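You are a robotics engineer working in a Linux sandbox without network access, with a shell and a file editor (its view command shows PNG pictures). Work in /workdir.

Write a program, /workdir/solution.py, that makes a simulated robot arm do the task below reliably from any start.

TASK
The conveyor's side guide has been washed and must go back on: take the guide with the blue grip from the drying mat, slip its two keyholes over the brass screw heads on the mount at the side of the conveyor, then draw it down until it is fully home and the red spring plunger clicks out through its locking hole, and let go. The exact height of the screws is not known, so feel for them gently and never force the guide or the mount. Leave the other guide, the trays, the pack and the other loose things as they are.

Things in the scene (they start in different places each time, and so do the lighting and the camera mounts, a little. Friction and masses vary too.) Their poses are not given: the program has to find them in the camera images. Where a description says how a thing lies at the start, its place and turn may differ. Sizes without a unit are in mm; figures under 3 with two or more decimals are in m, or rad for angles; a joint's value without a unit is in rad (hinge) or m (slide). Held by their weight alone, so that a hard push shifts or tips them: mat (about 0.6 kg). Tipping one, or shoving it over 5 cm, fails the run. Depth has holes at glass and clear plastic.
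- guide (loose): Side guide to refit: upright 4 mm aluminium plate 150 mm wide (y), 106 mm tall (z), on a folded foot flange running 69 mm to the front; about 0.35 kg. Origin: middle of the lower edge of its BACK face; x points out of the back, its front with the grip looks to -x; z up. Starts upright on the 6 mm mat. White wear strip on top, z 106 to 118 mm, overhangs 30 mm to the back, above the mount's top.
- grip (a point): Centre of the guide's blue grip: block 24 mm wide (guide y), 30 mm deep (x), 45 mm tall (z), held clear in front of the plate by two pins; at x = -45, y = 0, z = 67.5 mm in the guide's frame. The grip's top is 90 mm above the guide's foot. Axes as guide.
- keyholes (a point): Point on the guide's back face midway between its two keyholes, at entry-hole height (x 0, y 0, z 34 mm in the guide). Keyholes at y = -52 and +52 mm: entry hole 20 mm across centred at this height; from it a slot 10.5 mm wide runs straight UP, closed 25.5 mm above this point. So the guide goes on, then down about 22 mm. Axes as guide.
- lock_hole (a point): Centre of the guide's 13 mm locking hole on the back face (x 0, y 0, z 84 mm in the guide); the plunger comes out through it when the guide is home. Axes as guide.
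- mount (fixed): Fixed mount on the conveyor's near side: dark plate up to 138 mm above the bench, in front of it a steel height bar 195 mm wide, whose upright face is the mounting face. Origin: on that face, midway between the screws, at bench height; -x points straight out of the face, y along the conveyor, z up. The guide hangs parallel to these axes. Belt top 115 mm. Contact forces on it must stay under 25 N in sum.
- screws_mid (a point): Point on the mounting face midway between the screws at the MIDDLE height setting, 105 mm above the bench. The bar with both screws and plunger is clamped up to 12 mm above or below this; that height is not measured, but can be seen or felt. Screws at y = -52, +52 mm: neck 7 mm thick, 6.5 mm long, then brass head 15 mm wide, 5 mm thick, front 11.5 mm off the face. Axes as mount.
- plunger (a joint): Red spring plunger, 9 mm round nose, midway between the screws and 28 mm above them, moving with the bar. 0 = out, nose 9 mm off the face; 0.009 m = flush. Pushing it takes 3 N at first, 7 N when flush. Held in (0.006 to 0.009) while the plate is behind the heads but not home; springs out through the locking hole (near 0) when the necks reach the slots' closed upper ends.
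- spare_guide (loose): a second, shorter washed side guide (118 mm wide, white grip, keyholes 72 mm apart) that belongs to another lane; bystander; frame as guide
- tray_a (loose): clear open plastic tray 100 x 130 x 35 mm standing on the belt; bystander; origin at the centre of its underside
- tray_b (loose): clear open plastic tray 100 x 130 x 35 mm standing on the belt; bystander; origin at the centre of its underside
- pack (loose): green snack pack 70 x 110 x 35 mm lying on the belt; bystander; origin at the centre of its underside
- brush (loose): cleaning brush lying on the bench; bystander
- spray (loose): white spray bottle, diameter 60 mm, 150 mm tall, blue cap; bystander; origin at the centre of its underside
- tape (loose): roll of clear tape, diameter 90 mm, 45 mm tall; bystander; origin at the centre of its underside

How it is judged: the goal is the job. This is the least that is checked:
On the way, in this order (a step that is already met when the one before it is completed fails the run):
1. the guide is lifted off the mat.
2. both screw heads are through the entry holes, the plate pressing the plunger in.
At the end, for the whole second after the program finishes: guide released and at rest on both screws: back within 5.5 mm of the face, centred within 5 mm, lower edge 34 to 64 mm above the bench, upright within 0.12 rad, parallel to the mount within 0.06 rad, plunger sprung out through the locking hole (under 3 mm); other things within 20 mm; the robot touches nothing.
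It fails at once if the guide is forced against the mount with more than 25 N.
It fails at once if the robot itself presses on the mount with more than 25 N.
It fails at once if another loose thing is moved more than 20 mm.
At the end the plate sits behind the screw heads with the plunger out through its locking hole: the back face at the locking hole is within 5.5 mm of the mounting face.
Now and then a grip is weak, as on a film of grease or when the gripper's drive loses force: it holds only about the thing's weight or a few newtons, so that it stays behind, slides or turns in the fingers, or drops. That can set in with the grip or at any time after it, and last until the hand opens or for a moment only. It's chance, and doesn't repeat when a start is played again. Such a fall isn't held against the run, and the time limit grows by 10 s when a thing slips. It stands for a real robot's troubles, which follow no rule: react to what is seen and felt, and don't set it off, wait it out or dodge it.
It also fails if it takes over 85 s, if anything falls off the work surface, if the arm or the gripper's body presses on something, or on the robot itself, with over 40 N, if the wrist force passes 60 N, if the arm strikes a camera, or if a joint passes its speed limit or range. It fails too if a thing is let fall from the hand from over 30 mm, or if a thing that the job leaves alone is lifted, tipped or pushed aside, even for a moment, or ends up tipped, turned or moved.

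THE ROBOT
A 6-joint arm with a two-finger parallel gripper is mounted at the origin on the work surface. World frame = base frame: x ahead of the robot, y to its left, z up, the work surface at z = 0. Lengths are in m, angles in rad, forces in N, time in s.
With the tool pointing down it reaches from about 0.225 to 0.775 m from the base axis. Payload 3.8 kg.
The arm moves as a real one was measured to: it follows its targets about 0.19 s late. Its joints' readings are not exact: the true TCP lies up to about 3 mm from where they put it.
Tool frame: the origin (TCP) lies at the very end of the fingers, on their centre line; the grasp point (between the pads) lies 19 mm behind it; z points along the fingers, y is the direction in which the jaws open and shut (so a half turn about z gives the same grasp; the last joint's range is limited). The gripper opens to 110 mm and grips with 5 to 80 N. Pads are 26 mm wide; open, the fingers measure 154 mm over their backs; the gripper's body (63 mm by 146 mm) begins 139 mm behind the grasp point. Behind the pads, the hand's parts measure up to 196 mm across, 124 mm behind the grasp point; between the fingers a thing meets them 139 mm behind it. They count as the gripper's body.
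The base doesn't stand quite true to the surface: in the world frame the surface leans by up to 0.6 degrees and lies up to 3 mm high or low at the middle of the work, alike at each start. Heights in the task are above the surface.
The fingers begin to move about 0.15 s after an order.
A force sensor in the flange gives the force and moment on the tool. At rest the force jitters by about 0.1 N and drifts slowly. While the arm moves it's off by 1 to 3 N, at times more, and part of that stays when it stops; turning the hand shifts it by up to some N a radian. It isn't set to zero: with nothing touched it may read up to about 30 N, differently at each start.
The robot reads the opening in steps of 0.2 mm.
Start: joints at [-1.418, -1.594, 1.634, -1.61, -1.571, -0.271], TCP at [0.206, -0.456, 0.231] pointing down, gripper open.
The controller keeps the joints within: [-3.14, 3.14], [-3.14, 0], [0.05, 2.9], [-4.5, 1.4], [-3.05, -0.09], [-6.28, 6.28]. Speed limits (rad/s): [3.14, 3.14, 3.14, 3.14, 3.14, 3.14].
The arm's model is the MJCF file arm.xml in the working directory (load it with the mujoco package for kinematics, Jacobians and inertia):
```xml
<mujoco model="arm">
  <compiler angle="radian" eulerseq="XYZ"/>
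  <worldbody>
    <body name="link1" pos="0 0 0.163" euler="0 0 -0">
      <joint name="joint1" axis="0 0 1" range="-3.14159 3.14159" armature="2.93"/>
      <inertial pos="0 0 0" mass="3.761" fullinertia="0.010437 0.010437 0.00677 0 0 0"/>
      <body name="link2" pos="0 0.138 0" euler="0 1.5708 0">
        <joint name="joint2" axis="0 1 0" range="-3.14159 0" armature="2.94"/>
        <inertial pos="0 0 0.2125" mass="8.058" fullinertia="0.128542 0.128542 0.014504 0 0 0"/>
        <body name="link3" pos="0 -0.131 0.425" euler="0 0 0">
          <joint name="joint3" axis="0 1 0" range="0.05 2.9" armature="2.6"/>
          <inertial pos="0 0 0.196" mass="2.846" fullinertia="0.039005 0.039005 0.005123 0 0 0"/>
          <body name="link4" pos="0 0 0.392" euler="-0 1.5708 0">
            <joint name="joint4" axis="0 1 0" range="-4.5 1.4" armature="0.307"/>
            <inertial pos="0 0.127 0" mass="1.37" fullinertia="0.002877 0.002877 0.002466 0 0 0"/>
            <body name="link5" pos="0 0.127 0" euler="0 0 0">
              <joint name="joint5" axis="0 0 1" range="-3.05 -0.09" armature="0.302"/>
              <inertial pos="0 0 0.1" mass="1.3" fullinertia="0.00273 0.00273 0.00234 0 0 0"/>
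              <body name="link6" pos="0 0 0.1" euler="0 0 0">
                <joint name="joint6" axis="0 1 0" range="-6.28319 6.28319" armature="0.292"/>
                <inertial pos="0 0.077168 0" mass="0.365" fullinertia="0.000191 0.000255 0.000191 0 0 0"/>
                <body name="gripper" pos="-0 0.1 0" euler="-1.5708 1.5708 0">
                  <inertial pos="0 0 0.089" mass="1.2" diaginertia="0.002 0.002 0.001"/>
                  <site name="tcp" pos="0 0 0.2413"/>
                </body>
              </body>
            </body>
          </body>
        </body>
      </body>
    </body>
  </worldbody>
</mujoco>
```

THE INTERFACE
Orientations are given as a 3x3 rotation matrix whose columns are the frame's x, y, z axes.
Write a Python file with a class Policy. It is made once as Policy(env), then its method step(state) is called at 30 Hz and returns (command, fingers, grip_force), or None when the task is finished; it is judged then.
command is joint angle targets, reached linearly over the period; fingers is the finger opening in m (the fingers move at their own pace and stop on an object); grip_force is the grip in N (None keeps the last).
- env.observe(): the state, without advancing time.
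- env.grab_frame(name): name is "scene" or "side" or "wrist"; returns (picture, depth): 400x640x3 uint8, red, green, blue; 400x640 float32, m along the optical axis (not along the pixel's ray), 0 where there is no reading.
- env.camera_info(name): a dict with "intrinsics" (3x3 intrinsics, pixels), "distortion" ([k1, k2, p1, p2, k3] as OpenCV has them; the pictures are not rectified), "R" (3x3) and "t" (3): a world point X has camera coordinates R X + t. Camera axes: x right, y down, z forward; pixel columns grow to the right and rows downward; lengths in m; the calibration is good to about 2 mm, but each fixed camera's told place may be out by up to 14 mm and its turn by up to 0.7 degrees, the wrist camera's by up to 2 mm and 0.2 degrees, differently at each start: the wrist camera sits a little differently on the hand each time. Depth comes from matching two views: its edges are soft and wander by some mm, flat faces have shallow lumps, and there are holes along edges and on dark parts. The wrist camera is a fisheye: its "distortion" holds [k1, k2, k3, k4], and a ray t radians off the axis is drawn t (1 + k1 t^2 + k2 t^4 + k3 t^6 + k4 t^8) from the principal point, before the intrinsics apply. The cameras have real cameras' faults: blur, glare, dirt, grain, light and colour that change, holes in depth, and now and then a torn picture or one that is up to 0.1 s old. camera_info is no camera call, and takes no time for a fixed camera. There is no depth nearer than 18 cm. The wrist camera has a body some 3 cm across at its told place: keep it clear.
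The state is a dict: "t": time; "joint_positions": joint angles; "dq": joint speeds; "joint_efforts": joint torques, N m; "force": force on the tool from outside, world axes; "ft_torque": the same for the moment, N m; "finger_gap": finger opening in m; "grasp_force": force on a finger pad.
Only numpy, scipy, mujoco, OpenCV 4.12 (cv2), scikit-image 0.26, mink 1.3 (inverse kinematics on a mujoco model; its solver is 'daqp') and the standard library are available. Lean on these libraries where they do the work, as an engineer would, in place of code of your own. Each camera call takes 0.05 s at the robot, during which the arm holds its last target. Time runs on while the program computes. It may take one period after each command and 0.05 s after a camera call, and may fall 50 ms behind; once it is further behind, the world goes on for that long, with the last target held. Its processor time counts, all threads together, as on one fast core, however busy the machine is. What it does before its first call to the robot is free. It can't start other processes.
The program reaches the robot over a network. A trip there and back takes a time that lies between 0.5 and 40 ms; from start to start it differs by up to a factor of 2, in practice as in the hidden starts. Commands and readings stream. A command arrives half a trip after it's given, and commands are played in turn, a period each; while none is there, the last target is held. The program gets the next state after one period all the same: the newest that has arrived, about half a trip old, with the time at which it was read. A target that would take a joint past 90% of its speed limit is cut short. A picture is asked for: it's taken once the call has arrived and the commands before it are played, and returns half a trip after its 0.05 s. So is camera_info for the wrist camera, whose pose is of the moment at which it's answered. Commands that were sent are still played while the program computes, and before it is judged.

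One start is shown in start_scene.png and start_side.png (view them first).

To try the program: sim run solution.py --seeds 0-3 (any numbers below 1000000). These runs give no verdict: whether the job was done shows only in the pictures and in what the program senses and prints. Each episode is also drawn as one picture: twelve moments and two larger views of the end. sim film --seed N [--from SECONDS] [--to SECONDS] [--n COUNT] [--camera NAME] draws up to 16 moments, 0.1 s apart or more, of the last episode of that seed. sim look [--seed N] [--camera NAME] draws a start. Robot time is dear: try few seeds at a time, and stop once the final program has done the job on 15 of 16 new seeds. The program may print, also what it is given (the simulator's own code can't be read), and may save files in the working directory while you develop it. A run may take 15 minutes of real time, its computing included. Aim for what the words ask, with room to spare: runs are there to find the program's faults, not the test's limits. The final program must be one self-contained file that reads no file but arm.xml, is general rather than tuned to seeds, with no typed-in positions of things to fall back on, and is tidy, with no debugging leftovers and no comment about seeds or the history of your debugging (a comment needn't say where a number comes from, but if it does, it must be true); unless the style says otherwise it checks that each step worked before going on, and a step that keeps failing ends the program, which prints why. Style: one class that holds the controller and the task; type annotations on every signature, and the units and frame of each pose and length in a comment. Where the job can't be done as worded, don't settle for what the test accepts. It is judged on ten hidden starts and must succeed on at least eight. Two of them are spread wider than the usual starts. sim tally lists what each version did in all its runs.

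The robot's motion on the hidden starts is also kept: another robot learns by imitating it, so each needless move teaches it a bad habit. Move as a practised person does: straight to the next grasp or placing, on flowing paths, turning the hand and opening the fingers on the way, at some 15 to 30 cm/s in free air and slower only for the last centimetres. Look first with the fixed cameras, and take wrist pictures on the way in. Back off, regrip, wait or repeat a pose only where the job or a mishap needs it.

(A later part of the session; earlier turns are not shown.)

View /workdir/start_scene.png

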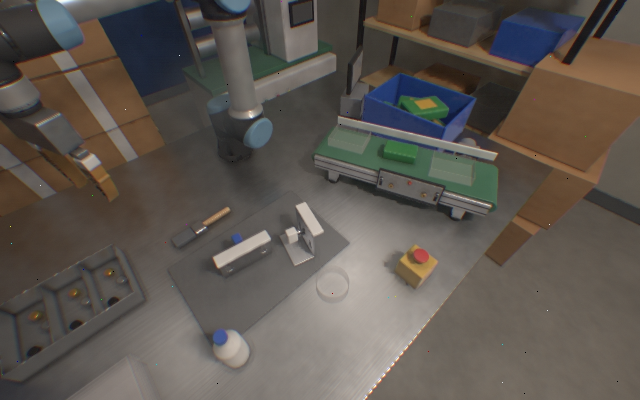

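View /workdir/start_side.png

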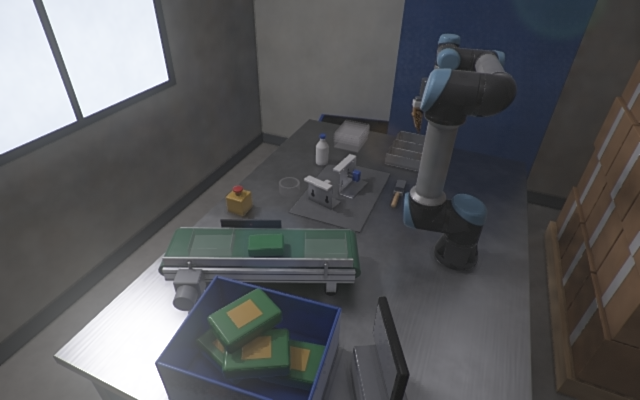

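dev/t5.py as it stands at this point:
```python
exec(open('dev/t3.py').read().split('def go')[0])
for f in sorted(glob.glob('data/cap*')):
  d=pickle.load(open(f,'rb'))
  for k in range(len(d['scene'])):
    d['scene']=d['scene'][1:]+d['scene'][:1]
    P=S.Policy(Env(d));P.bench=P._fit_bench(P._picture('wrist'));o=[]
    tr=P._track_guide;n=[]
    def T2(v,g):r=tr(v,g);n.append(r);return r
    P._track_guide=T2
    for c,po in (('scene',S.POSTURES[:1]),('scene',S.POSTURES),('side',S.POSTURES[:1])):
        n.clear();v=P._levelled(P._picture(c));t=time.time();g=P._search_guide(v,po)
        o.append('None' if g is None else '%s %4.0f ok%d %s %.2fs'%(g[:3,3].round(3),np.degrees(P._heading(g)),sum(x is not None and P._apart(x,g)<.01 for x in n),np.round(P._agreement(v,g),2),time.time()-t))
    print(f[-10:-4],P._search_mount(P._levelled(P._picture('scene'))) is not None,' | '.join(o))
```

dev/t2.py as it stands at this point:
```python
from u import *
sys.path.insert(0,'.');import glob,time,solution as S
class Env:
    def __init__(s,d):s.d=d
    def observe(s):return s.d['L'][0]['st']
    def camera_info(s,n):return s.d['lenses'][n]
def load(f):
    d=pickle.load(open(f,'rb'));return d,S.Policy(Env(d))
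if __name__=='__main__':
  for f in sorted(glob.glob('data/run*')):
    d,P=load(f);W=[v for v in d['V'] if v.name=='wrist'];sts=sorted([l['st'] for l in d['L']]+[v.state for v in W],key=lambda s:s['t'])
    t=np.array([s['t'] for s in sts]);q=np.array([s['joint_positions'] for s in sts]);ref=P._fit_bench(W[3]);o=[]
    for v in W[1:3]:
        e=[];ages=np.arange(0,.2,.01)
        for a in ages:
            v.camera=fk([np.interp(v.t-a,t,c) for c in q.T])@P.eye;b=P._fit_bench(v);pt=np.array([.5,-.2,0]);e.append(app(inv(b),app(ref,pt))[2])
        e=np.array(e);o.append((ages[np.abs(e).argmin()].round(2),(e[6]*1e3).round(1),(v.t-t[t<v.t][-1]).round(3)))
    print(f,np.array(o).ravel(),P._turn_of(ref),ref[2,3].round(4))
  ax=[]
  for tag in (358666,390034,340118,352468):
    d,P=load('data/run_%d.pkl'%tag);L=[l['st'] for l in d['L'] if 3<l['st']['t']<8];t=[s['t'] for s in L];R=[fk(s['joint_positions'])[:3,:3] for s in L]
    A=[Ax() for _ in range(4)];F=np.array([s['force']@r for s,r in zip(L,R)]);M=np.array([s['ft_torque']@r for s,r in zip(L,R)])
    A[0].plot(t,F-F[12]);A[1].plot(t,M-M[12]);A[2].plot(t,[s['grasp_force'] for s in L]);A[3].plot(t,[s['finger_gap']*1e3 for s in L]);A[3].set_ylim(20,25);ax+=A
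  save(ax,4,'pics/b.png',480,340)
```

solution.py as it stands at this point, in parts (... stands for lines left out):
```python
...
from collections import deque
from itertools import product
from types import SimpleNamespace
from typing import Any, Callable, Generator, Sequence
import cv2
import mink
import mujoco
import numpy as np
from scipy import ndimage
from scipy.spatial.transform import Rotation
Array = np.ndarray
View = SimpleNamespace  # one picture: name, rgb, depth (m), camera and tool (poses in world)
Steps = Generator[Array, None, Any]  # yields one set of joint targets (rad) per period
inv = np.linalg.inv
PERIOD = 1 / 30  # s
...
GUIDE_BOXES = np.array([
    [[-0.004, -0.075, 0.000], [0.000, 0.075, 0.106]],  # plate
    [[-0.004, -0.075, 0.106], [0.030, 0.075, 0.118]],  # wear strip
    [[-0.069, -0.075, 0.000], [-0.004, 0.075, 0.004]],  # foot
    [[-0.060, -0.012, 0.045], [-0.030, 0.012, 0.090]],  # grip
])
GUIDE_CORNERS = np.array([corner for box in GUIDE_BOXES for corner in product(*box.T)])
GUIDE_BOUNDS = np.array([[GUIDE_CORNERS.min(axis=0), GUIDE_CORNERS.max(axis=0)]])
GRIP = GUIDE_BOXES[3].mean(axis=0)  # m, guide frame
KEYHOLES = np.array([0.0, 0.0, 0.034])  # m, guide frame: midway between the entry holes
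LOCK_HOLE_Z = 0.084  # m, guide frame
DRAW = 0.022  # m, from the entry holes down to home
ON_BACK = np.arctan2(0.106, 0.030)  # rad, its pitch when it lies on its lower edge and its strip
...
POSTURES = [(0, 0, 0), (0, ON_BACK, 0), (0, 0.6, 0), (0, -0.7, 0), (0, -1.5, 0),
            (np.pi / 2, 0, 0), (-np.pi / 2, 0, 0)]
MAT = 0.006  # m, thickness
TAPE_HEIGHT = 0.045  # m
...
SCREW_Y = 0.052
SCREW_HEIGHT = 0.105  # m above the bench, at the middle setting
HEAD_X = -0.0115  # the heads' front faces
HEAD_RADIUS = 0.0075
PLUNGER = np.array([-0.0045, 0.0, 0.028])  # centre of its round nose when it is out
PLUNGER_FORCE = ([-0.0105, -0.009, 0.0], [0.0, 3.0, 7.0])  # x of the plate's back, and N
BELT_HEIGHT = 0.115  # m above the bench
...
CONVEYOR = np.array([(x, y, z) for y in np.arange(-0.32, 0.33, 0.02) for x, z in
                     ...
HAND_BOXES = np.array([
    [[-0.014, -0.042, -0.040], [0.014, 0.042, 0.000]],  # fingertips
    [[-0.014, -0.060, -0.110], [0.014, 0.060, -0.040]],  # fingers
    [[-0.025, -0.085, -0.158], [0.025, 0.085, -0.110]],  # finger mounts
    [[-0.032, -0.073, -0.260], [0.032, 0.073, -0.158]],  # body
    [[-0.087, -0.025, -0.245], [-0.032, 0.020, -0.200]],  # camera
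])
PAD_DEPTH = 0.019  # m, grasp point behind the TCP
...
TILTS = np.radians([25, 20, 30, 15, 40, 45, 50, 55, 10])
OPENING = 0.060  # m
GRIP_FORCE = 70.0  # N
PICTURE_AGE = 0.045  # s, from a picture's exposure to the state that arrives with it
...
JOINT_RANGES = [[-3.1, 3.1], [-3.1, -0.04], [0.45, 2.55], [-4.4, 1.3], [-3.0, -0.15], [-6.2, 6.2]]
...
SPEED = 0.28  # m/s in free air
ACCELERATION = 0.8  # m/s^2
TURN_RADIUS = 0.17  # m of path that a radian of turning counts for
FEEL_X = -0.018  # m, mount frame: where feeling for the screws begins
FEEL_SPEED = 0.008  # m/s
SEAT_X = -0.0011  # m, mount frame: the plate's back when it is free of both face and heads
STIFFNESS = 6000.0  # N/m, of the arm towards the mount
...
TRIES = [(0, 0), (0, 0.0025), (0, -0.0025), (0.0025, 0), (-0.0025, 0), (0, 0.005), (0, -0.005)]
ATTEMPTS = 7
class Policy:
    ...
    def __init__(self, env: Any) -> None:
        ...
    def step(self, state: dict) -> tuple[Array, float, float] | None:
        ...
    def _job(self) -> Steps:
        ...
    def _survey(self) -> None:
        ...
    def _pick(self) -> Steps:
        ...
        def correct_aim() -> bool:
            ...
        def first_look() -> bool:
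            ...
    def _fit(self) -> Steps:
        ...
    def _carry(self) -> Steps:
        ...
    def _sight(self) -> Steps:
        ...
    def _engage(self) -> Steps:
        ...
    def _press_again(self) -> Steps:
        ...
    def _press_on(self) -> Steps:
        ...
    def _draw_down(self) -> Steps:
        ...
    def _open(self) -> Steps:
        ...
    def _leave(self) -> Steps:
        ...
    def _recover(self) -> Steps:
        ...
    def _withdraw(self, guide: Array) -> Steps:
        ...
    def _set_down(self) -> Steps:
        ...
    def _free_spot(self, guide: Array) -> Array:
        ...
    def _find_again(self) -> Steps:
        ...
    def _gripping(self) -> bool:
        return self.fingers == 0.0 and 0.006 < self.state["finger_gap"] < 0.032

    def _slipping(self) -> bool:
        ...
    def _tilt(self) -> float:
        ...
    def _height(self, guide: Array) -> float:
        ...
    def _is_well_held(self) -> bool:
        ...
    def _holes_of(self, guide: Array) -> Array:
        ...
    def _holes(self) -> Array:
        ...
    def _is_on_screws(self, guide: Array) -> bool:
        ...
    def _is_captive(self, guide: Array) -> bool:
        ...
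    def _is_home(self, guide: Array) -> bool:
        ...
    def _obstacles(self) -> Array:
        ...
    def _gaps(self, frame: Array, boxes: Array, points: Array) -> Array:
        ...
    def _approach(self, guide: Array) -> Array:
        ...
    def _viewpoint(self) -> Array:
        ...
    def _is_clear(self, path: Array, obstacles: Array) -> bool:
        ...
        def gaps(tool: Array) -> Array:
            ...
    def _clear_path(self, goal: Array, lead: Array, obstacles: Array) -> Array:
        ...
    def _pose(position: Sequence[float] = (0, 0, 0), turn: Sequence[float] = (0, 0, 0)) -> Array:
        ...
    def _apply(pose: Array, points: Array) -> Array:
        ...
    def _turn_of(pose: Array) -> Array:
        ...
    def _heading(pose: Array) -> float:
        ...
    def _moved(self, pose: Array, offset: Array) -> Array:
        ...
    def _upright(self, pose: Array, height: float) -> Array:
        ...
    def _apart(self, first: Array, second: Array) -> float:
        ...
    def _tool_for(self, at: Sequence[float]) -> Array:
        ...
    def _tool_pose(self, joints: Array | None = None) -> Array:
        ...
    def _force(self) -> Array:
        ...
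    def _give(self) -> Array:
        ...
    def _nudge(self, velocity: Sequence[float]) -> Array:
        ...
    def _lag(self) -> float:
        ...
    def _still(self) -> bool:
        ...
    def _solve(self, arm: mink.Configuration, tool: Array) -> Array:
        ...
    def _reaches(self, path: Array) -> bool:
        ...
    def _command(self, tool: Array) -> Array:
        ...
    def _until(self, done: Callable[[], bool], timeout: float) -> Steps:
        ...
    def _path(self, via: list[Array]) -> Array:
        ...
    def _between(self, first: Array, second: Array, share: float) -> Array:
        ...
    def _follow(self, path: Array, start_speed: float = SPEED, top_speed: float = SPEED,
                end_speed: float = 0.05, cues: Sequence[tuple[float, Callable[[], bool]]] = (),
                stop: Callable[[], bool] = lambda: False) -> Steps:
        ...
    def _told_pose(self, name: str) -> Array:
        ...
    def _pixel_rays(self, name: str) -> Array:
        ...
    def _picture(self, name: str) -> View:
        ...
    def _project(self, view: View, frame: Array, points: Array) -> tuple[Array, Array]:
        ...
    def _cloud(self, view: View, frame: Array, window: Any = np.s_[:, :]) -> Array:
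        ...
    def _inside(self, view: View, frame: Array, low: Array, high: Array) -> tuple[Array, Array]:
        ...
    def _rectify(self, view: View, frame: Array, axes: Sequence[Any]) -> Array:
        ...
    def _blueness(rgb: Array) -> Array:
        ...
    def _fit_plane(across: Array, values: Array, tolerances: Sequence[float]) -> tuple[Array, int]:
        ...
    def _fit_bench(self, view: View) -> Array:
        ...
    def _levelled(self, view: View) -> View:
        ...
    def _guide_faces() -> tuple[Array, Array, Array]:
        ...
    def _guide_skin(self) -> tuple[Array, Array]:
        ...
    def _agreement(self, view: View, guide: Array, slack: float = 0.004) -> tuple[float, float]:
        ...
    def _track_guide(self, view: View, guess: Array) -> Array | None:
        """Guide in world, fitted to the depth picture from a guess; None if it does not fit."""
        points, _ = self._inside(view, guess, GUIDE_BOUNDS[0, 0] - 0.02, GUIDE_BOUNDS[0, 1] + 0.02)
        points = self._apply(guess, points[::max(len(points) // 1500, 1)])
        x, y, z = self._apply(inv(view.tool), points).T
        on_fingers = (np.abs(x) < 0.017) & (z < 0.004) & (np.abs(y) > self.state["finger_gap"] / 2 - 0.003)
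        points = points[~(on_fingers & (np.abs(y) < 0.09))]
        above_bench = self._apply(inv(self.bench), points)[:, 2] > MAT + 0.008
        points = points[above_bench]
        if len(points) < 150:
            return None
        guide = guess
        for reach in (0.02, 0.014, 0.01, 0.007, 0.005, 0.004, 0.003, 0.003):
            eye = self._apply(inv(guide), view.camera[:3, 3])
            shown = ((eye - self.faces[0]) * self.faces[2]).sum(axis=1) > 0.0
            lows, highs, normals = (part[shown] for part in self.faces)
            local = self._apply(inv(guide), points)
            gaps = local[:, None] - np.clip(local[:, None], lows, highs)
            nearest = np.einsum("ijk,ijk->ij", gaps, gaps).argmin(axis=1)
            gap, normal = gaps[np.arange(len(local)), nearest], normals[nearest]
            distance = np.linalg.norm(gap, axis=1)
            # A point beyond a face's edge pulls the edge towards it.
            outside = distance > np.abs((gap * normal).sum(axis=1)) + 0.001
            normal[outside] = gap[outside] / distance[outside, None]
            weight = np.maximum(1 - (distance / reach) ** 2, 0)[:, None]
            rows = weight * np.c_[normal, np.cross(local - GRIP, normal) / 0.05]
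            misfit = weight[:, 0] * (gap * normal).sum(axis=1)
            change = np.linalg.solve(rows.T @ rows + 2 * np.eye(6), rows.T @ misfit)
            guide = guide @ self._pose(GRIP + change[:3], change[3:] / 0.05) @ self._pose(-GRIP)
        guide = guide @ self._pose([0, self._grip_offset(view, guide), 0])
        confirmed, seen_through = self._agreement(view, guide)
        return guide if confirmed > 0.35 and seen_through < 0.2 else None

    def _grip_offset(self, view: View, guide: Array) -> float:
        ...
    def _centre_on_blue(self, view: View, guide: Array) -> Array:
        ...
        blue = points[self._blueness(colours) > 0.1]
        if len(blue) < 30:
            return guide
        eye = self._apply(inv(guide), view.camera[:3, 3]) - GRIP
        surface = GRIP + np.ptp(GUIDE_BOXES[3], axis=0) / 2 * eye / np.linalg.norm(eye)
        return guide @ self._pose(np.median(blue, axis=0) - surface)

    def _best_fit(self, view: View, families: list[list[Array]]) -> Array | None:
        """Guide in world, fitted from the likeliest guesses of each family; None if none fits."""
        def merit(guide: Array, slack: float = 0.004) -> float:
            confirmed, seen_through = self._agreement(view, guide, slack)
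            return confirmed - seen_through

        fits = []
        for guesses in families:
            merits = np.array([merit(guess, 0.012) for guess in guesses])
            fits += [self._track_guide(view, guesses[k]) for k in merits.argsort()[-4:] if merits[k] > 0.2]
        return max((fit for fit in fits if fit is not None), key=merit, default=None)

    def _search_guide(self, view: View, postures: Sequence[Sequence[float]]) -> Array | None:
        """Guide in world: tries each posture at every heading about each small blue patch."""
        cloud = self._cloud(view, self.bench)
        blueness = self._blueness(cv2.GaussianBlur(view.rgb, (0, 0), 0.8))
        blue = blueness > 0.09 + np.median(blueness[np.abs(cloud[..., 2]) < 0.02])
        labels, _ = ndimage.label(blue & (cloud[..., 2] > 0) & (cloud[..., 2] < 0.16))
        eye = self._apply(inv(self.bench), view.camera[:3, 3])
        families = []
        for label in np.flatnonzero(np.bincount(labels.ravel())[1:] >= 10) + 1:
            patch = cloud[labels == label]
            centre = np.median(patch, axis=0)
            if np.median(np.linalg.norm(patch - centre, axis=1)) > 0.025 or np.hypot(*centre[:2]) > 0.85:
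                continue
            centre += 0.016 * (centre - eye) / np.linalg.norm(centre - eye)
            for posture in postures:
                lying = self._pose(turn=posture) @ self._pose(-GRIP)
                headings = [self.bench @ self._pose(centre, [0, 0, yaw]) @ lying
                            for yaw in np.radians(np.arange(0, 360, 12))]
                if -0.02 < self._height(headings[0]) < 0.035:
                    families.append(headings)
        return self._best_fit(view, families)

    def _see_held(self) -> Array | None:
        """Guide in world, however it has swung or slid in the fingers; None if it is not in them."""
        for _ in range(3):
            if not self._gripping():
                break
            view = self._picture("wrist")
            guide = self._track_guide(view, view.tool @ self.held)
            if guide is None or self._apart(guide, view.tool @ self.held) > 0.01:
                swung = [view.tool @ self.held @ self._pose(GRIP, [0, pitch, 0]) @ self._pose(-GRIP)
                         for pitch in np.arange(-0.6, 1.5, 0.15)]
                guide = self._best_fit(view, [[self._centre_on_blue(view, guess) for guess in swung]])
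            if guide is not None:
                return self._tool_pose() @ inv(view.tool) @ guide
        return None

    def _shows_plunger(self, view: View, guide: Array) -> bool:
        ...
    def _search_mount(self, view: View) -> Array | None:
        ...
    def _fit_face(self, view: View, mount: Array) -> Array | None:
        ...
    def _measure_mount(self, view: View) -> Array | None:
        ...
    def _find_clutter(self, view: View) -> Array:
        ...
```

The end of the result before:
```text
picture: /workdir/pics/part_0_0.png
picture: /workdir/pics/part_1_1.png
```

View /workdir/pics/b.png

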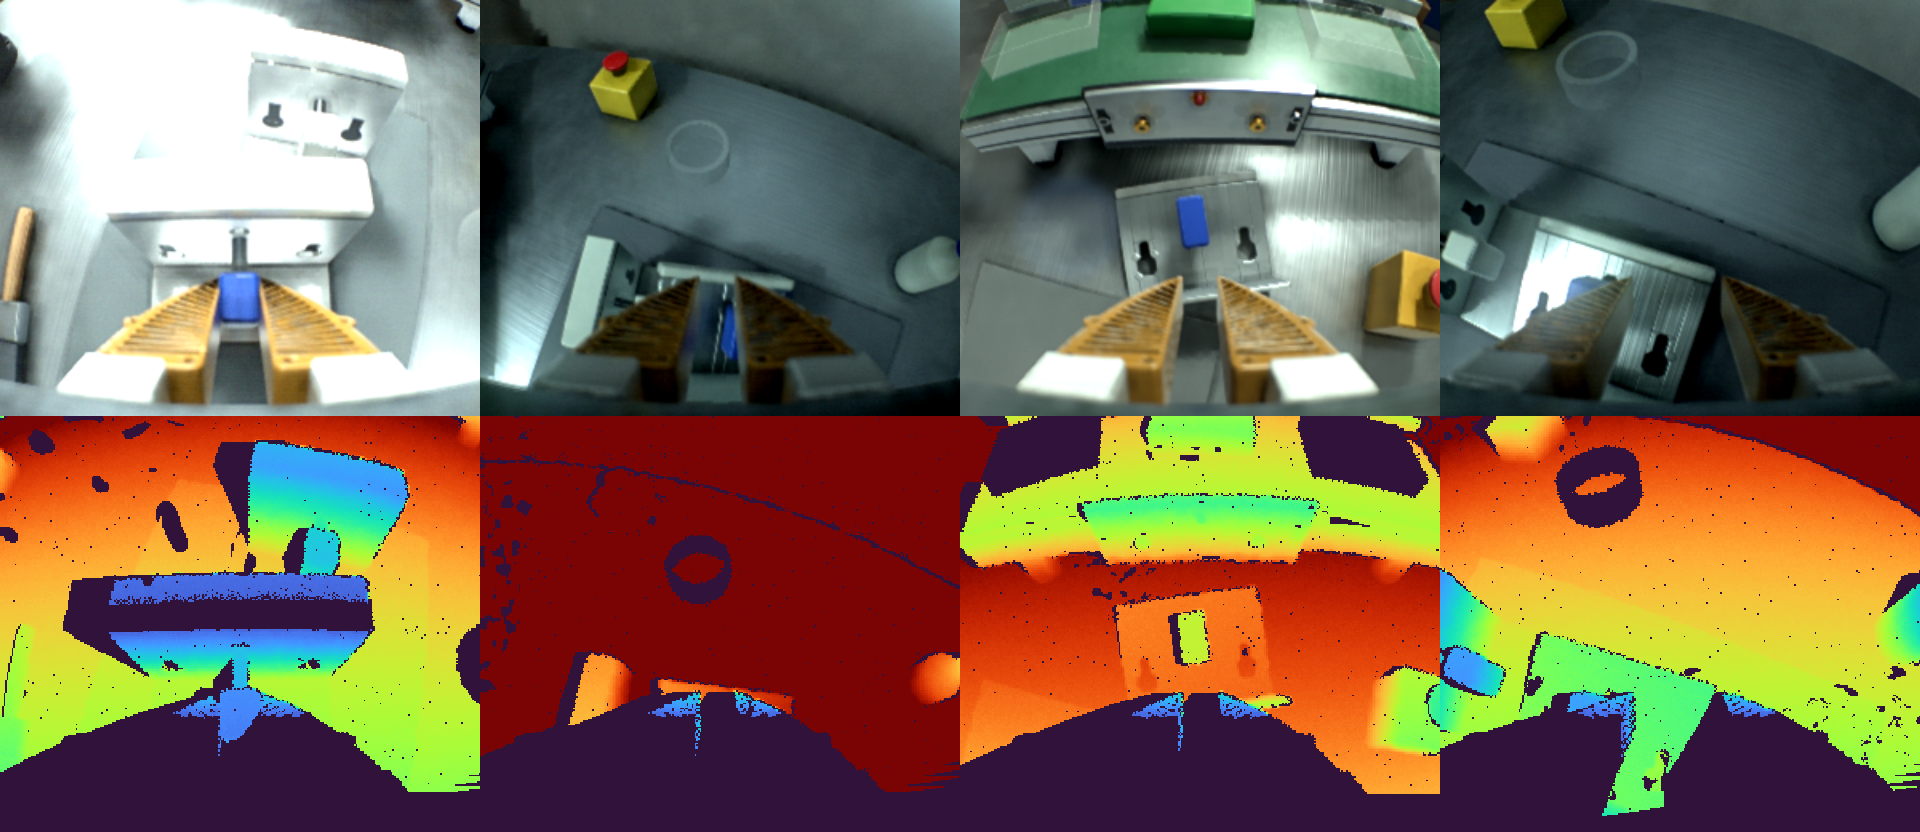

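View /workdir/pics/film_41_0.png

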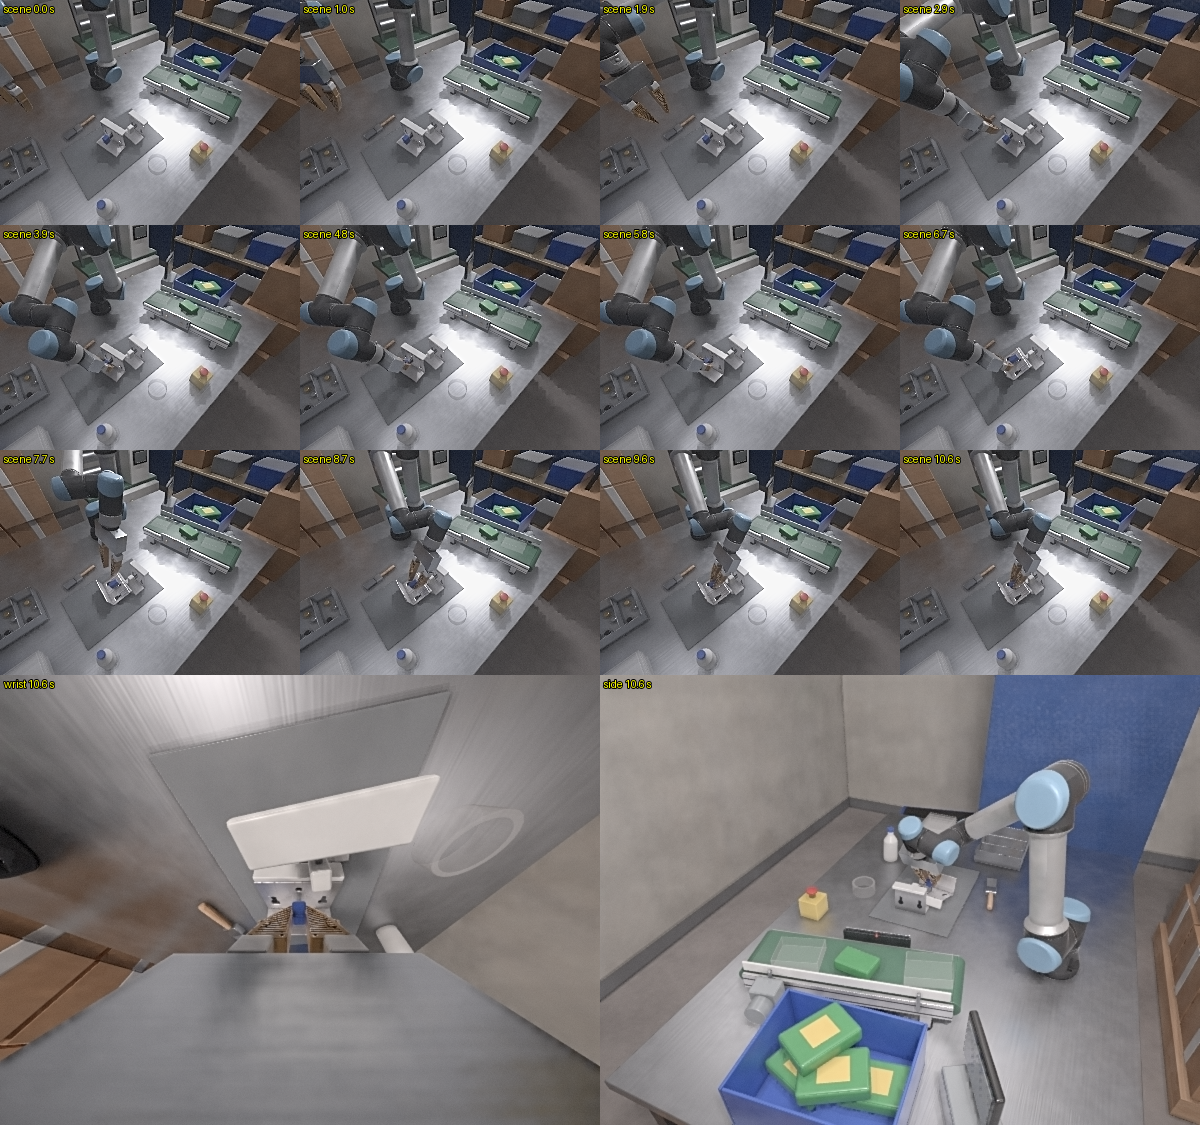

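```bash
cd /workdir; cat > dev/t6.py <<'E'
exec(open('dev/t2.py').read().split("if __name__")[0])
def setup(tag,t):
    d,P=load('data/run_%d.pkl'%tag);sc=[v for v in d['V'] if v.name=='scene'][-1];sc=[v for v in d['V'] if v.name=='scene' and v.t<2][-1]
    P.bench=sc.bench;P.guide=P._search_guide(sc,S.POSTURES[:1]);P.mount=P._search_mount(sc);P.clutter=P._find_clutter(sc)
    v=min([v for v in d['V'] if v.name=='wrist'],key=lambda v:abs(v.t-t));P.state=v.state;P.arm.update(v.state['joint_positions']);P.target=P._tool_pose()
    P.guide=P._search_guide(v,S.POSTURES);return d,P,v
if __name__=='__main__':
  d,P,v=setup(385713,9);print(P.guide)
  for tilt in np.radians([40,45,50,55,60]):
    goal=P.guide@P._pose(S.GRIP,[0,np.pi-tilt,0])@P._pose([0,0,.019]);via=[P._moved(goal,np.array([0,0,.085])-.055*goal[:3,2]),goal]
    print(np.degrees(np.arccos(-goal[2,2])),P._apart(goal,P.target));via.insert(0,P._moved(P.target,[0,0,via[0][2,3]-P.target[2,3]]))
    path=P._path(via);print(P._reaches(path),P.probe.q,[P._gaps(t,S.HAND_BOXES,P._obstacles()).min().round(3) for t in path[:-150:-15]])
  # blueness margins
  for f in sorted(glob.glob('data/cap*')):
    d=pickle.load(open(f,'rb'));im=d['scene'][0][0];b=S.Policy._blueness(cv2.GaussianBlur(im,(0,0),.8))[190:330,150:380];m=np.median(b)
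    print(f[-10:],m.round(3),[(b>m+k).sum() for k in (.03,.05,.07,.09,.12)])
E
sed -i 's/blueness > 0.09 +/blueness > 0.05 +/' solution.py; python dev/t6.py | sed 's/np.int64//g;s/np.float64//g'
```

```text
[[-0.6113  0.5032  0.6108  0.3189]
 [-0.1709 -0.8375  0.519   0.1459]
 [ 0.7728  0.2129  0.5979  0.053 ]
 [ 0.      0.      0.      1.    ]]
92.21801156760107 0.6663761261126987
True [ 0.308  -0.3833  0.8486 -0.4256 -1.7953 -2.918 ] [(0.0), (0.0), (0.0), (0.0), (0.0), (0.0), (0.0), (0.0), (0.0), (0.0)]
97.10253449845305 0.6660994925760952
True [ 0.2994 -0.3234  0.8008 -0.3505 -1.7837 -2.8984] [(0.0), (0.0), (0.0), (0.0), (0.0), (0.0), (0.0), (0.0), (0.0), (0.0)]
101.98454241378255 0.6658419227082835
True [ 0.29   -0.2668  0.76   -0.2797 -1.771  -2.8791] [(0.0), (0.0), (0.0), (0.0), (0.0), (0.0), (0.0), (0.0), (0.0), (0.0)]
106.862140163436 0.6656015774389082
False [ 0.2799 -0.214   0.7275 -0.2139 -1.7574 -2.86  ] [(0.0), (0.0), (0.0), (0.0), (0.0), (0.0), (0.0), (0.0), (0.0), (0.0)]
111.73315656165595 0.6653765103812811
False [ 0.2689 -0.1657  0.7045 -0.1535 -1.7427 -2.8411] [(0.0), (0.0), (0.0), (0.0), (0.0), (0.0), (0.0), (0.0), (0.0), (0.0)]
286532.pkl -0.025 [(473), (302), (238), (196), (166)]
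286724.pkl -0.013 [(217), (106), (75), (65), (54)]
287245.pkl -0.006 [(188), (147), (120), (97), (59)]
287394.pkl -0.012 [(229), (175), (146), (114), (63)]
300260.pkl -0.028 [(590), (236), (152), (124), (106)]
336784.pkl -0.032 [(1441), (397), (262), (181), (100)]
340118.pkl 0.008 [(321), (175), (130), (112), (95)]
352468.pkl -0.005 [(442), (193), (137), (125), (104)]
355524.pkl -0.009 [(321), (195), (156), (143), (112)]
358961.pkl -0.016 [(500), (275), (196), (158), (131)]
361118.pkl -0.027 [(363), (221), (176), (141), (63)]
366760.pkl -0.028 [(528), (381), (340), (294), (214)]
379168.pkl -0.022 [(480), (249), (194), (176), (158)]
381568.pkl -0.023 [(550), (237), (140), (102), (20)]
387394.pkl -0.038 [(943), (572), (421), (353), (316)]
390034.pkl -0.044 [(5624), (254), (223), (206), (177)]
393371.pkl -0.012 [(779), (260), (219), (188), (70)]
395108.pkl -0.01 [(245), (208), (189), (177), (153)]
400919.pkl -0.013 [(357), (219), (149), (110), (70)]
407624.pkl -0.016 [(482), (259), (161), (137), (94)]
409667.pkl 0.0 [(270), (201), (177), (158), (129)]
```

```bash
cd /workdir; cat > dev/t7.py <<'E'
exec(open('dev/t3.py').read().split('def go')[0])
for f in sorted(glob.glob('data/cap*'))[:2]:
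    d=pickle.load(open(f,'rb'));P=S.Policy(Env(d));P.bench=P._fit_bench(P._picture('wrist'));v=P._levelled(P._picture('scene'));tr=P._track_guide
    def T2(v,g):
        r=tr(v,g);print(app(g,S.GRIP),np.degrees(P._heading(g)).round(),np.round(P._agreement(v,g,.012),2),None if r is None else (app(r,S.GRIP),np.degrees(P._turn_of(r)).round(),np.round(P._agreement(v,r),2)));return r
    P._track_guide=T2;P._search_guide(v,S.POSTURES[:1]);print()
exec(open('dev/t6.py').read().split("if __name__")[0])
d,P,v=setup(385713,9);print(P._agreement(v,P.guide),P._height(P.guide))
print([(v.name,v.t) for v in d['V']]);sc=d['V'][-1];P.guide=P._search_guide(sc,S.POSTURES);print(P.guide,P._agreement(sc,P.guide))
exec(open('dev/t6.py').read().split("print(P.guide)\n")[1].split("  # blue")[0].replace("\n  ","\n").strip())
E
python dev/t7.py| sed 's/np.int64//g;s/np.float64//g'
```

```text

[ 0.483  -0.1357  0.0792] -24.0 [0.44 0.2 ] (array([ 0.4919, -0.1393,  0.0707]), array([ -1.,  -1., -25.]), array([0.74, 0.1 ]))

Traceback (most recent call last):
  File "/workdir/dev/t7.py", line 7, in <module>
    exec(open('dev/t6.py').read().split("if __name__")[0])
    ~~~~^^^^^^^^^^^^^^^^^^^^^^^^^^^^^^^^^^^^^^^^^^^^^^^^^^
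  File "<string>", line 1
    exec(open('dev/t2.py').read().split("
                                        ^
SyntaxError: unterminated string literal (detected at line 1)
```

```bash
cd /workdir; python - <<'E'
s=open('solution.py').read()
def rep(a,b):
    global s
    assert s.count(a)==1,a; s=s.replace(a,b)
def between(a,b,new):
    global s
    i=s.index(a);j=s.index(b,i);s=s[:i]+new+s[j:]
between("    def _best_fit","    def _see_held",'''    def _merit(self, view: View, guide: Array, slack: float = 0.004) -> float:
        """How well the guide (in world) explains the depth picture to `slack` m; at most 1."""
        confirmed, seen_through = self._agreement(view, guide, slack)
        return confirmed - seen_through

    def _fits(self, view: View, guesses: list[Array]) -> list[Array]:
        """Poses of the guide in world, fitted from the likeliest of the guesses."""
        merits = np.array([self._merit(view, guess, 0.012) for guess in guesses])
        fits = [self._track_guide(view, guesses[k]) for k in merits.argsort()[-4:] if merits[k] > 0.0]
        return [fit for fit in fits if fit is not None]

    def _search_guide(self, view: View, postures: Sequence[Sequence[float]]) -> Array | None:
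        """Guide in world, on the bench: tries each posture at every heading about each blue patch."""
        cloud = self._cloud(view, self.bench)
        blueness = self._blueness(cv2.GaussianBlur(view.rgb, (0, 0), 0.8))
        blue = blueness > 0.065 + np.median(blueness[np.abs(cloud[..., 2]) < 0.02])
        labels, _ = ndimage.label(blue & (cloud[..., 2] > 0) & (cloud[..., 2] < 0.13))
        fits = []
        for label in np.flatnonzero(np.bincount(labels.ravel())[1:] >= 10) + 1:
            patch = cloud[labels == label]
            centre = np.median(patch, axis=0)
            if np.median(np.linalg.norm(patch - centre, axis=1)) > 0.025 or np.hypot(*centre[:2]) > 0.85:
                continue
            for posture in postures:
                lying = self._pose(turn=posture) @ self._pose(-GRIP)
                rest = MAT - self._apply(lying, GUIDE_CORNERS)[:, 2].min()
                if -0.015 < centre[2] - rest < 0.04:
                    guesses = [self.bench @ self._pose([*centre[:2], rest], [0, 0, yaw]) @ lying
                               for yaw in np.radians(np.arange(0, 360, 12))]
                    fits += [fit for fit in self._fits(view, guesses) if -0.01 < self._height(fit) < 0.03
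                             and np.linalg.norm(self._apply(inv(self.bench) @ fit, GRIP) - centre) < 0.035]
        best = max(fits, key=lambda fit: self._merit(view, fit), default=None)
        return best if best is not None and self._merit(view, best) > 0.42 else None

''')
rep("guide = self._best_fit(view, [[self._centre_on_blue(view, guess) for guess in swung]])","""fits = self._fits(view, [self._centre_on_blue(view, guess) for guess in swung])
                guide = max(fits, key=lambda fit: self._merit(view, fit), default=None)""")
rep("for reach in (0.02, 0.014, 0.01,","for reach in (0.025, 0.02, 0.014, 0.01,")
rep('''0.006 < self.state["finger_gap"] < 0.032''','''0.006 < self.state["finger_gap"] < 0.032 and self.state["grasp_force"] > 0.2''')
open('solution.py','w').write(s)
E
OMP_NUM_THREADS=1 python dev/t5.py | cut -c1-190; cat > dev/t7.py <<'E'
import sys;sys.path.insert(0,'dev')
from t6 import *
d,P,v=setup(385713,9);print(P.guide)
print([(v.name,v.t) for v in d['V']]);sc=d['V'][-1];P.guide=P._search_guide(sc,S.POSTURES);print(P.guide,P._agreement(sc,P.guide))
for tilt in np.radians([40,45,50,55,60]):
    goal=P.guide@P._pose(S.GRIP,[0,np.pi-tilt,0])@P._pose([0,0,.019]);via=[P._moved(goal,np.array([0,0,.085])-.055*goal[:3,2]),goal]
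    print(np.degrees(np.arccos(-goal[2,2])),P._apart(goal,P.target));via.insert(0,P._moved(P.target,[0,0,via[0][2,3]-P.target[2,3]]))
    path=P._path(via);print(P._reaches(path),P.probe.q,[P._gaps(t,S.HAND_BOXES,P._obstacles()).min().round(3) for t in path[:-150:-15]])
E
python dev/t7.py| sed 's/np.int64//g;s/np.float64//g'
```

```text
286532 True [ 0.481 -0.114  0.003]  -16 ok4 [0.72 0.1 ] 0.33s | [ 0.481 -0.114  0.003]  -16 ok4 [0.72 0.1 ] 1.48s | None
286532 True [ 0.48  -0.115  0.003]  -16 ok4 [0.7  0.14] 0.21s | [ 0.48  -0.115  0.003]  -16 ok4 [0.7  0.14] 0.85s | None
286532 True [ 0.48  -0.114  0.002]  -16 ok4 [0.76 0.09] 0.19s | [ 0.48  -0.114  0.002]  -16 ok4 [0.76 0.09] 0.59s | None
286724 True [ 0.534 -0.16   0.005]  -26 ok4 [0.75 0.08] 0.17s | [ 0.534 -0.16   0.005]  -26 ok4 [0.75 0.08] 0.70s | None
286724 True [ 0.534 -0.16   0.005]  -26 ok4 [0.75 0.11] 0.35s | [ 0.534 -0.16   0.005]  -26 ok4 [0.75 0.11] 1.20s | None
286724 True [ 0.534 -0.16   0.005]  -25 ok4 [0.75 0.11] 0.36s | [ 0.534 -0.16   0.005]  -25 ok4 [0.75 0.11] 1.89s | None
287245 True [ 0.594 -0.262  0.   ]    1 ok4 [0.73 0.1 ] 0.35s | [ 0.594 -0.262  0.   ]    1 ok5 [0.73 0.1 ] 1.66s | None
287245 True [ 0.594 -0.261  0.   ]    2 ok4 [0.74 0.08] 0.32s | [ 0.594 -0.261  0.   ]    2 ok4 [0.74 0.08] 1.66s | None
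287245 True [ 0.594 -0.262  0.   ]    1 ok4 [0.74 0.09] 0.57s | [ 0.591 -0.26   0.001]    3 ok1 [0.74 0.08] 1.66s | None
287394 True [ 0.475 -0.192  0.004]  105 ok4 [0.81 0.05] 0.82s | [ 0.475 -0.192  0.004]  105 ok6 [0.81 0.05] 2.07s | None
287394 True [ 0.473 -0.192  0.004]  105 ok4 [0.82 0.05] 0.88s | [ 0.473 -0.192  0.004]  105 ok6 [0.82 0.05] 4.37s | None
287394 True [ 0.472 -0.193  0.004]  105 ok4 [0.81 0.07] 0.66s | [ 0.472 -0.193  0.004]  105 ok6 [0.81 0.07] 1.59s | None
300260 True [ 0.557 -0.345 -0.   ]    2 ok4 [0.82 0.08] 0.80s | [ 0.557 -0.345 -0.   ]    2 ok4 [0.82 0.08] 2.55s | [ 0.556 -0.343 -0.001]    1 ok4 [0.48 0.05] 0.24s
300260 True [ 0.557 -0.346  0.   ]    2 ok4 [0.8  0.11] 0.35s | [ 0.557 -0.346  0.   ]    2 ok4 [0.8  0.11] 1.38s | [ 0.556 -0.343 -0.001]    1 ok4 [0.48 0.05] 0.23s
300260 True [ 0.557 -0.345  0.   ]    2 ok4 [0.8  0.07] 0.33s | [ 0.557 -0.345  0.   ]    2 ok4 [0.8  0.07] 1.44s | [ 0.556 -0.343 -0.001]    1 ok4 [0.48 0.05] 0.25s
336784 True [ 0.469 -0.12   0.   ]  -69 ok4 [0.7  0.05] 0.66s | [ 0.469 -0.12   0.   ]  -69 ok5 [0.7  0.05] 1.77s | None
340118 True [ 0.446 -0.142  0.003]  165 ok3 [0.8  0.11] 0.31s | [ 0.444 -0.147  0.003]  165 ok7 [0.8  0.09] 1.90s | None
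352468 True [ 0.414 -0.093  0.001] -172 ok4 [0.78 0.09] 0.39s | [ 0.414 -0.093  0.001] -172 ok7 [0.78 0.09] 1.28s | None
355524 True [ 0.53  -0.121  0.004] -133 ok4 [0.85 0.02] 0.52s | [ 0.53  -0.121  0.004] -133 ok4 [0.85 0.02] 1.37s | [ 0.539 -0.117  0.001] -134 ok4 [0.63 0.07] 0.22s
358961 True [ 0.515 -0.119  0.003]  101 ok4 [0.81 0.04] 0.18s | [ 0.515 -0.119  0.003]  101 ok6 [0.81 0.04] 0.54s | None
361118 True [ 0.558 -0.278  0.002]    7 ok4 [0.79 0.09] 0.26s | [ 0.558 -0.278  0.002]    7 ok5 [0.79 0.09] 0.94s | [ 0.553 -0.276 -0.002]    6 ok4 [0.47 0.04] 0.20s
366760 True [ 0.547 -0.264  0.003]  106 ok4 [0.86 0.03] 0.19s | [ 0.547 -0.264  0.003]  106 ok4 [0.86 0.03] 0.46s | None
379168 True [ 0.542 -0.301  0.002]  -43 ok4 [0.76 0.08] 0.15s | [ 0.541 -0.301  0.002]  -43 ok5 [0.76 0.05] 0.80s | None
381568 True [ 0.62  -0.229  0.005]    7 ok4 [0.75 0.06] 0.23s | [ 0.62  -0.229  0.005]    7 ok4 [0.75 0.06] 0.77s | [ 0.612 -0.224  0.006]    3 ok4 [0.58 0.09] 0.11s
387394 True [ 0.556 -0.226  0.   ]  -88 ok4 [0.82 0.04] 0.11s | [ 0.556 -0.226  0.   ]  -88 ok4 [0.82 0.04] 0.53s | None
390034 True [ 0.443 -0.286  0.002]  135 ok4 [0.85 0.05] 0.23s | [ 0.443 -0.286  0.002]  135 ok7 [0.85 0.05] 1.33s | None
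393371 True [ 0.552 -0.156  0.001]   14 ok4 [0.7  0.08] 0.22s | [ 0.552 -0.156  0.001]   14 ok4 [0.7  0.08] 0.93s | None
395108 True [ 0.489 -0.229  0.004] -154 ok4 [0.79 0.07] 0.23s | [ 0.489 -0.229  0.004] -154 ok7 [0.79 0.07] 1.28s | None
400919 True [ 0.513 -0.174  0.   ] -162 ok4 [0.83 0.05] 0.11s | [ 0.513 -0.173  0.   ] -163 ok6 [0.83 0.04] 0.60s | None
407624 True [ 0.485 -0.34   0.003]  -58 ok4 [0.75 0.06] 0.13s | [ 0.485 -0.34   0.003]  -58 ok5 [0.75 0.06] 0.75s | None
409667 True [ 0.495 -0.297  0.001]   48 ok4 [0.79 0.06] 0.23s | [ 0.495 -0.297  0.001]   48 ok5 [0.79 0.06] 1.06s | [ 0.492 -0.286 -0.   ]   48 ok3 [0.57 0.08] 0.26s
None
[('wrist', 0.1667), ('scene', 0.25), ('wrist', 2.1417), ('wrist', 2.5667), ('wrist', 5.4667), ('wrist', 5.5583), ('wrist', 5.6417), ('wrist', 8.9667), ('scene', 9.0583)]
Traceback (most recent call last):
ValueError: not enough values to unpack (expected 2, got 0)

During handling of the above exception, another exception occurred:

Traceback (most recent call last):
  File "/workdir/dev/t7.py", line 4, in <module>
    print([(v.name,v.t) for v in d['V']]);sc=d['V'][-1];P.guide=P._search_guide(sc,S.POSTURES);print(P.guide,P._agreement(sc,P.guide))
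                                                                                                             ~~~~~~~~~~~~^^^^^^^^^^^^
  File "/workdir/solution.py", line 837, in _agreement
    sight = self._apply(inv(guide), view.camera[:3, 3]) - self.skin
                        ~~~^^^^^^^
numpy.linalg.LinAlgError: 0-dimensional array given. Array must be at least two-dimensional
```

```bash
cd /workdir; wc -l solution.py; grep -n "def " solution.py | awk '{print $3}' | cut -d'(' -f1 | sort | uniq -d; sed -i 's/^d,P,v=setup/S.Policy._merit=(lambda f:lambda s,v,g,k=.004:f(s,v,g,k)+.3*(v.name=="scene"))(S.Policy._merit)\nd,P,v=setup/' dev/t7.py; python dev/t7.py| sed 's/np.int64//g;s/np.float64//g'
```

View /workdir/pics/film_41_1.png

```text
1051 solution.py
None
[('wrist', 0.1667), ('scene', 0.25), ('wrist', 2.1417), ('wrist', 2.5667), ('wrist', 5.4667), ('wrist', 5.5583), ('wrist', 5.6417), ('wrist', 8.9667), ('scene', 9.0583)]
Traceback (most recent call last):
ValueError: not enough values to unpack (expected 2, got 0)

During handling of the above exception, another exception occurred:

Traceback (most recent call last):
  File "/workdir/dev/t7.py", line 5, in <module>
    print([(v.name,v.t) for v in d['V']]);sc=d['V'][-1];P.guide=P._search_guide(sc,S.POSTURES);print(P.guide,P._agreement(sc,P.guide))
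                                                                                                             ~~~~~~~~~~~~^^^^^^^^^^^^
  File "/workdir/solution.py", line 837, in _agreement
    sight = self._apply(inv(guide), view.camera[:3, 3]) - self.skin
                        ~~~^^^^^^^
numpy.linalg.LinAlgError: 0-dimensional array given. Array must be at least two-dimensional
```

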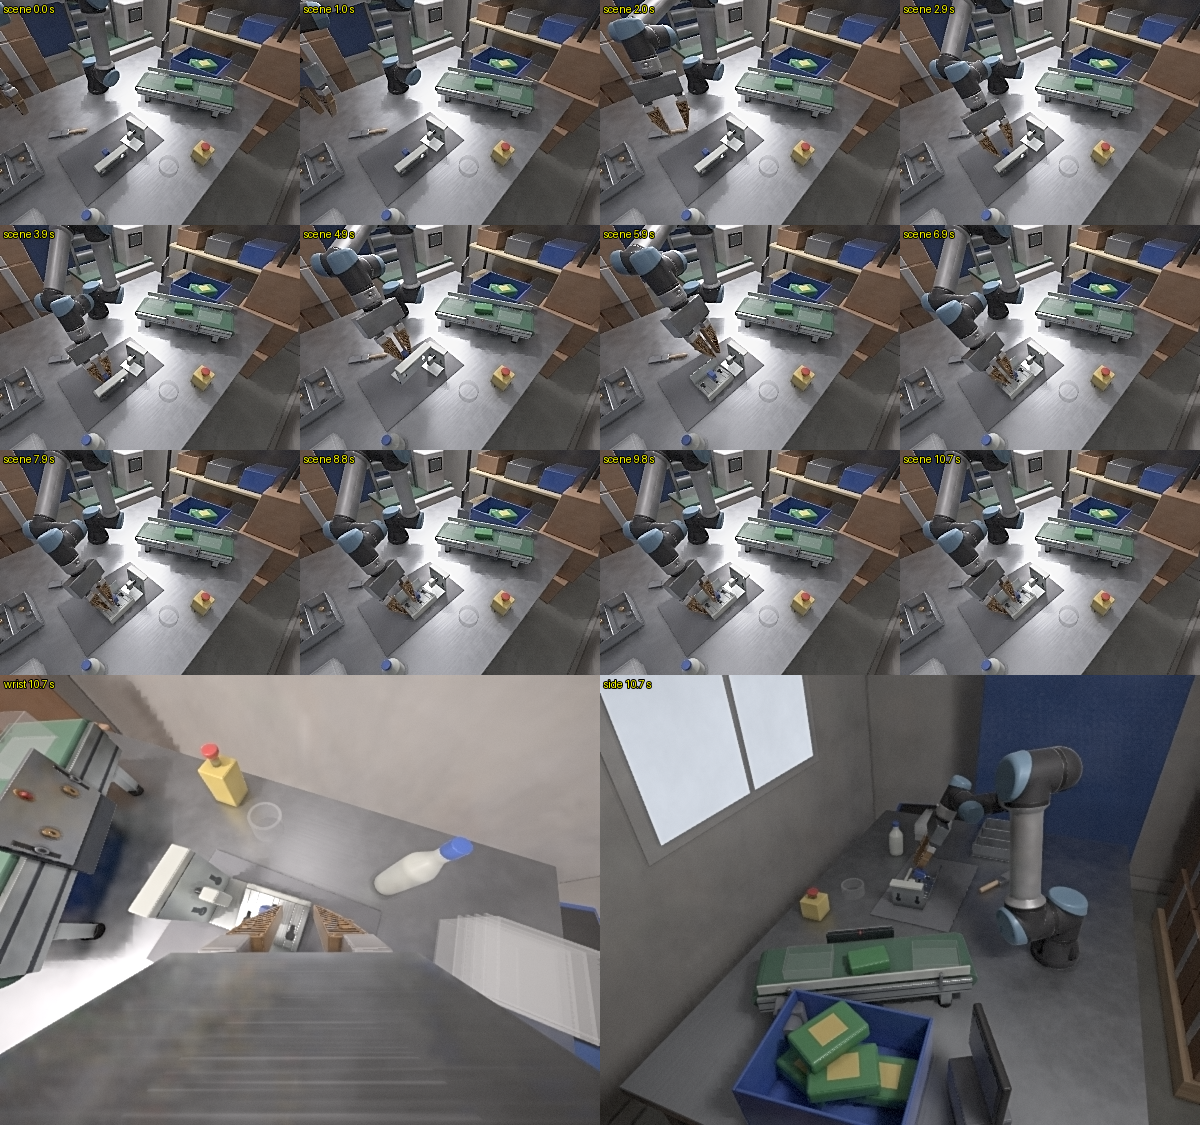

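```bash
cd /workdir; cat > dev/t8.py <<'E'
import sys;sys.path.insert(0,'dev')
from t6 import *
d,P,v=setup(385713,9);sc=d['V'][-1]
cloud=P._cloud(sc,P.bench);b=P._blueness(cv2.GaussianBlur(sc.rgb,(0,0),.8));print(np.median(b[np.abs(cloud[...,2])<.02]))
tr=P._track_guide
def T2(v,g):
    r=tr(v,g);print(app(g,S.GRIP),np.degrees(P._turn_of(g)).round(),np.round(P._agreement(v,g,.012),2),None if r is None else (app(r,S.GRIP),np.degrees(P._turn_of(r)).round(),np.round(P._agreement(v,r),2),P._height(r)));return r
P._track_guide=T2;P._search_guide(sc,S.POSTURES[:2])
z=lambda a:cv2.resize(a[170:300,170:330],None,fx=4,fy=4,interpolation=0)
cv2.imwrite('pics/b.png',np.hstack([z(sc.rgb[...,::-1]),z(cv2.applyColorMap(np.clip(b*1000+60,0,255).astype('u1'),cv2.COLORMAP_TURBO)),z(cv2.applyColorMap(np.nan_to_num(np.clip(cloud[...,2]*1800+30,0,255)).astype('u1'),cv2.COLORMAP_TURBO))]))
E
python dev/t8.py
```

View /workdir/pics/b.png

```text
-0.00777605
[0.5079 0.5172 0.0704] [   0.    0. -168.] [0.12 0.  ] None
[0.5079 0.5172 0.0704] [   0.    0. -132.] [0.16 0.02] None
[0.5079 0.5172 0.0704] [   0.    0. -156.] [0.17 0.01] None
[0.5079 0.5172 0.0704] [   0.    0. -144.] [0.19 0.  ] None
[0.508  0.5172 0.0645] [ 16.  73. -20.] [0.04 0.  ] None
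[0.508  0.5172 0.0645] [ 103.   11. -135.] [0.05 0.  ] None
[0.508  0.5172 0.0645] [-23.  71.  31.] [0.06 0.  ] None
[0.508  0.5172 0.0645] [-31.  69.  41.] [0.06 0.  ] None
[ 0.5567 -0.2036  0.0688] [   0.    0. -144.] [0.31 0.15] None
[ 0.5567 -0.2036  0.0688] [ 0. -0.  0.] [0.54 0.36] None
[ 0.5567 -0.2036  0.0688] [   0.    0. -132.] [0.35 0.1 ] None
[ 0.5567 -0.2036  0.0688] [-0. -0. 84.] [0.46 0.19] None
[ 0.5567 -0.2036  0.063 ] [-54.  59.  71.] [0.67 0.05] None
[ 0.5567 -0.2036  0.063 ] [-90.  29. 118.] [0.67 0.03] None
[ 0.5567 -0.2036  0.063 ] [  76.   44. -100.] [0.67 0.02] None
[ 0.5567 -0.2036  0.063 ] [-83.  37. 109.] [0.69 0.03] None
```

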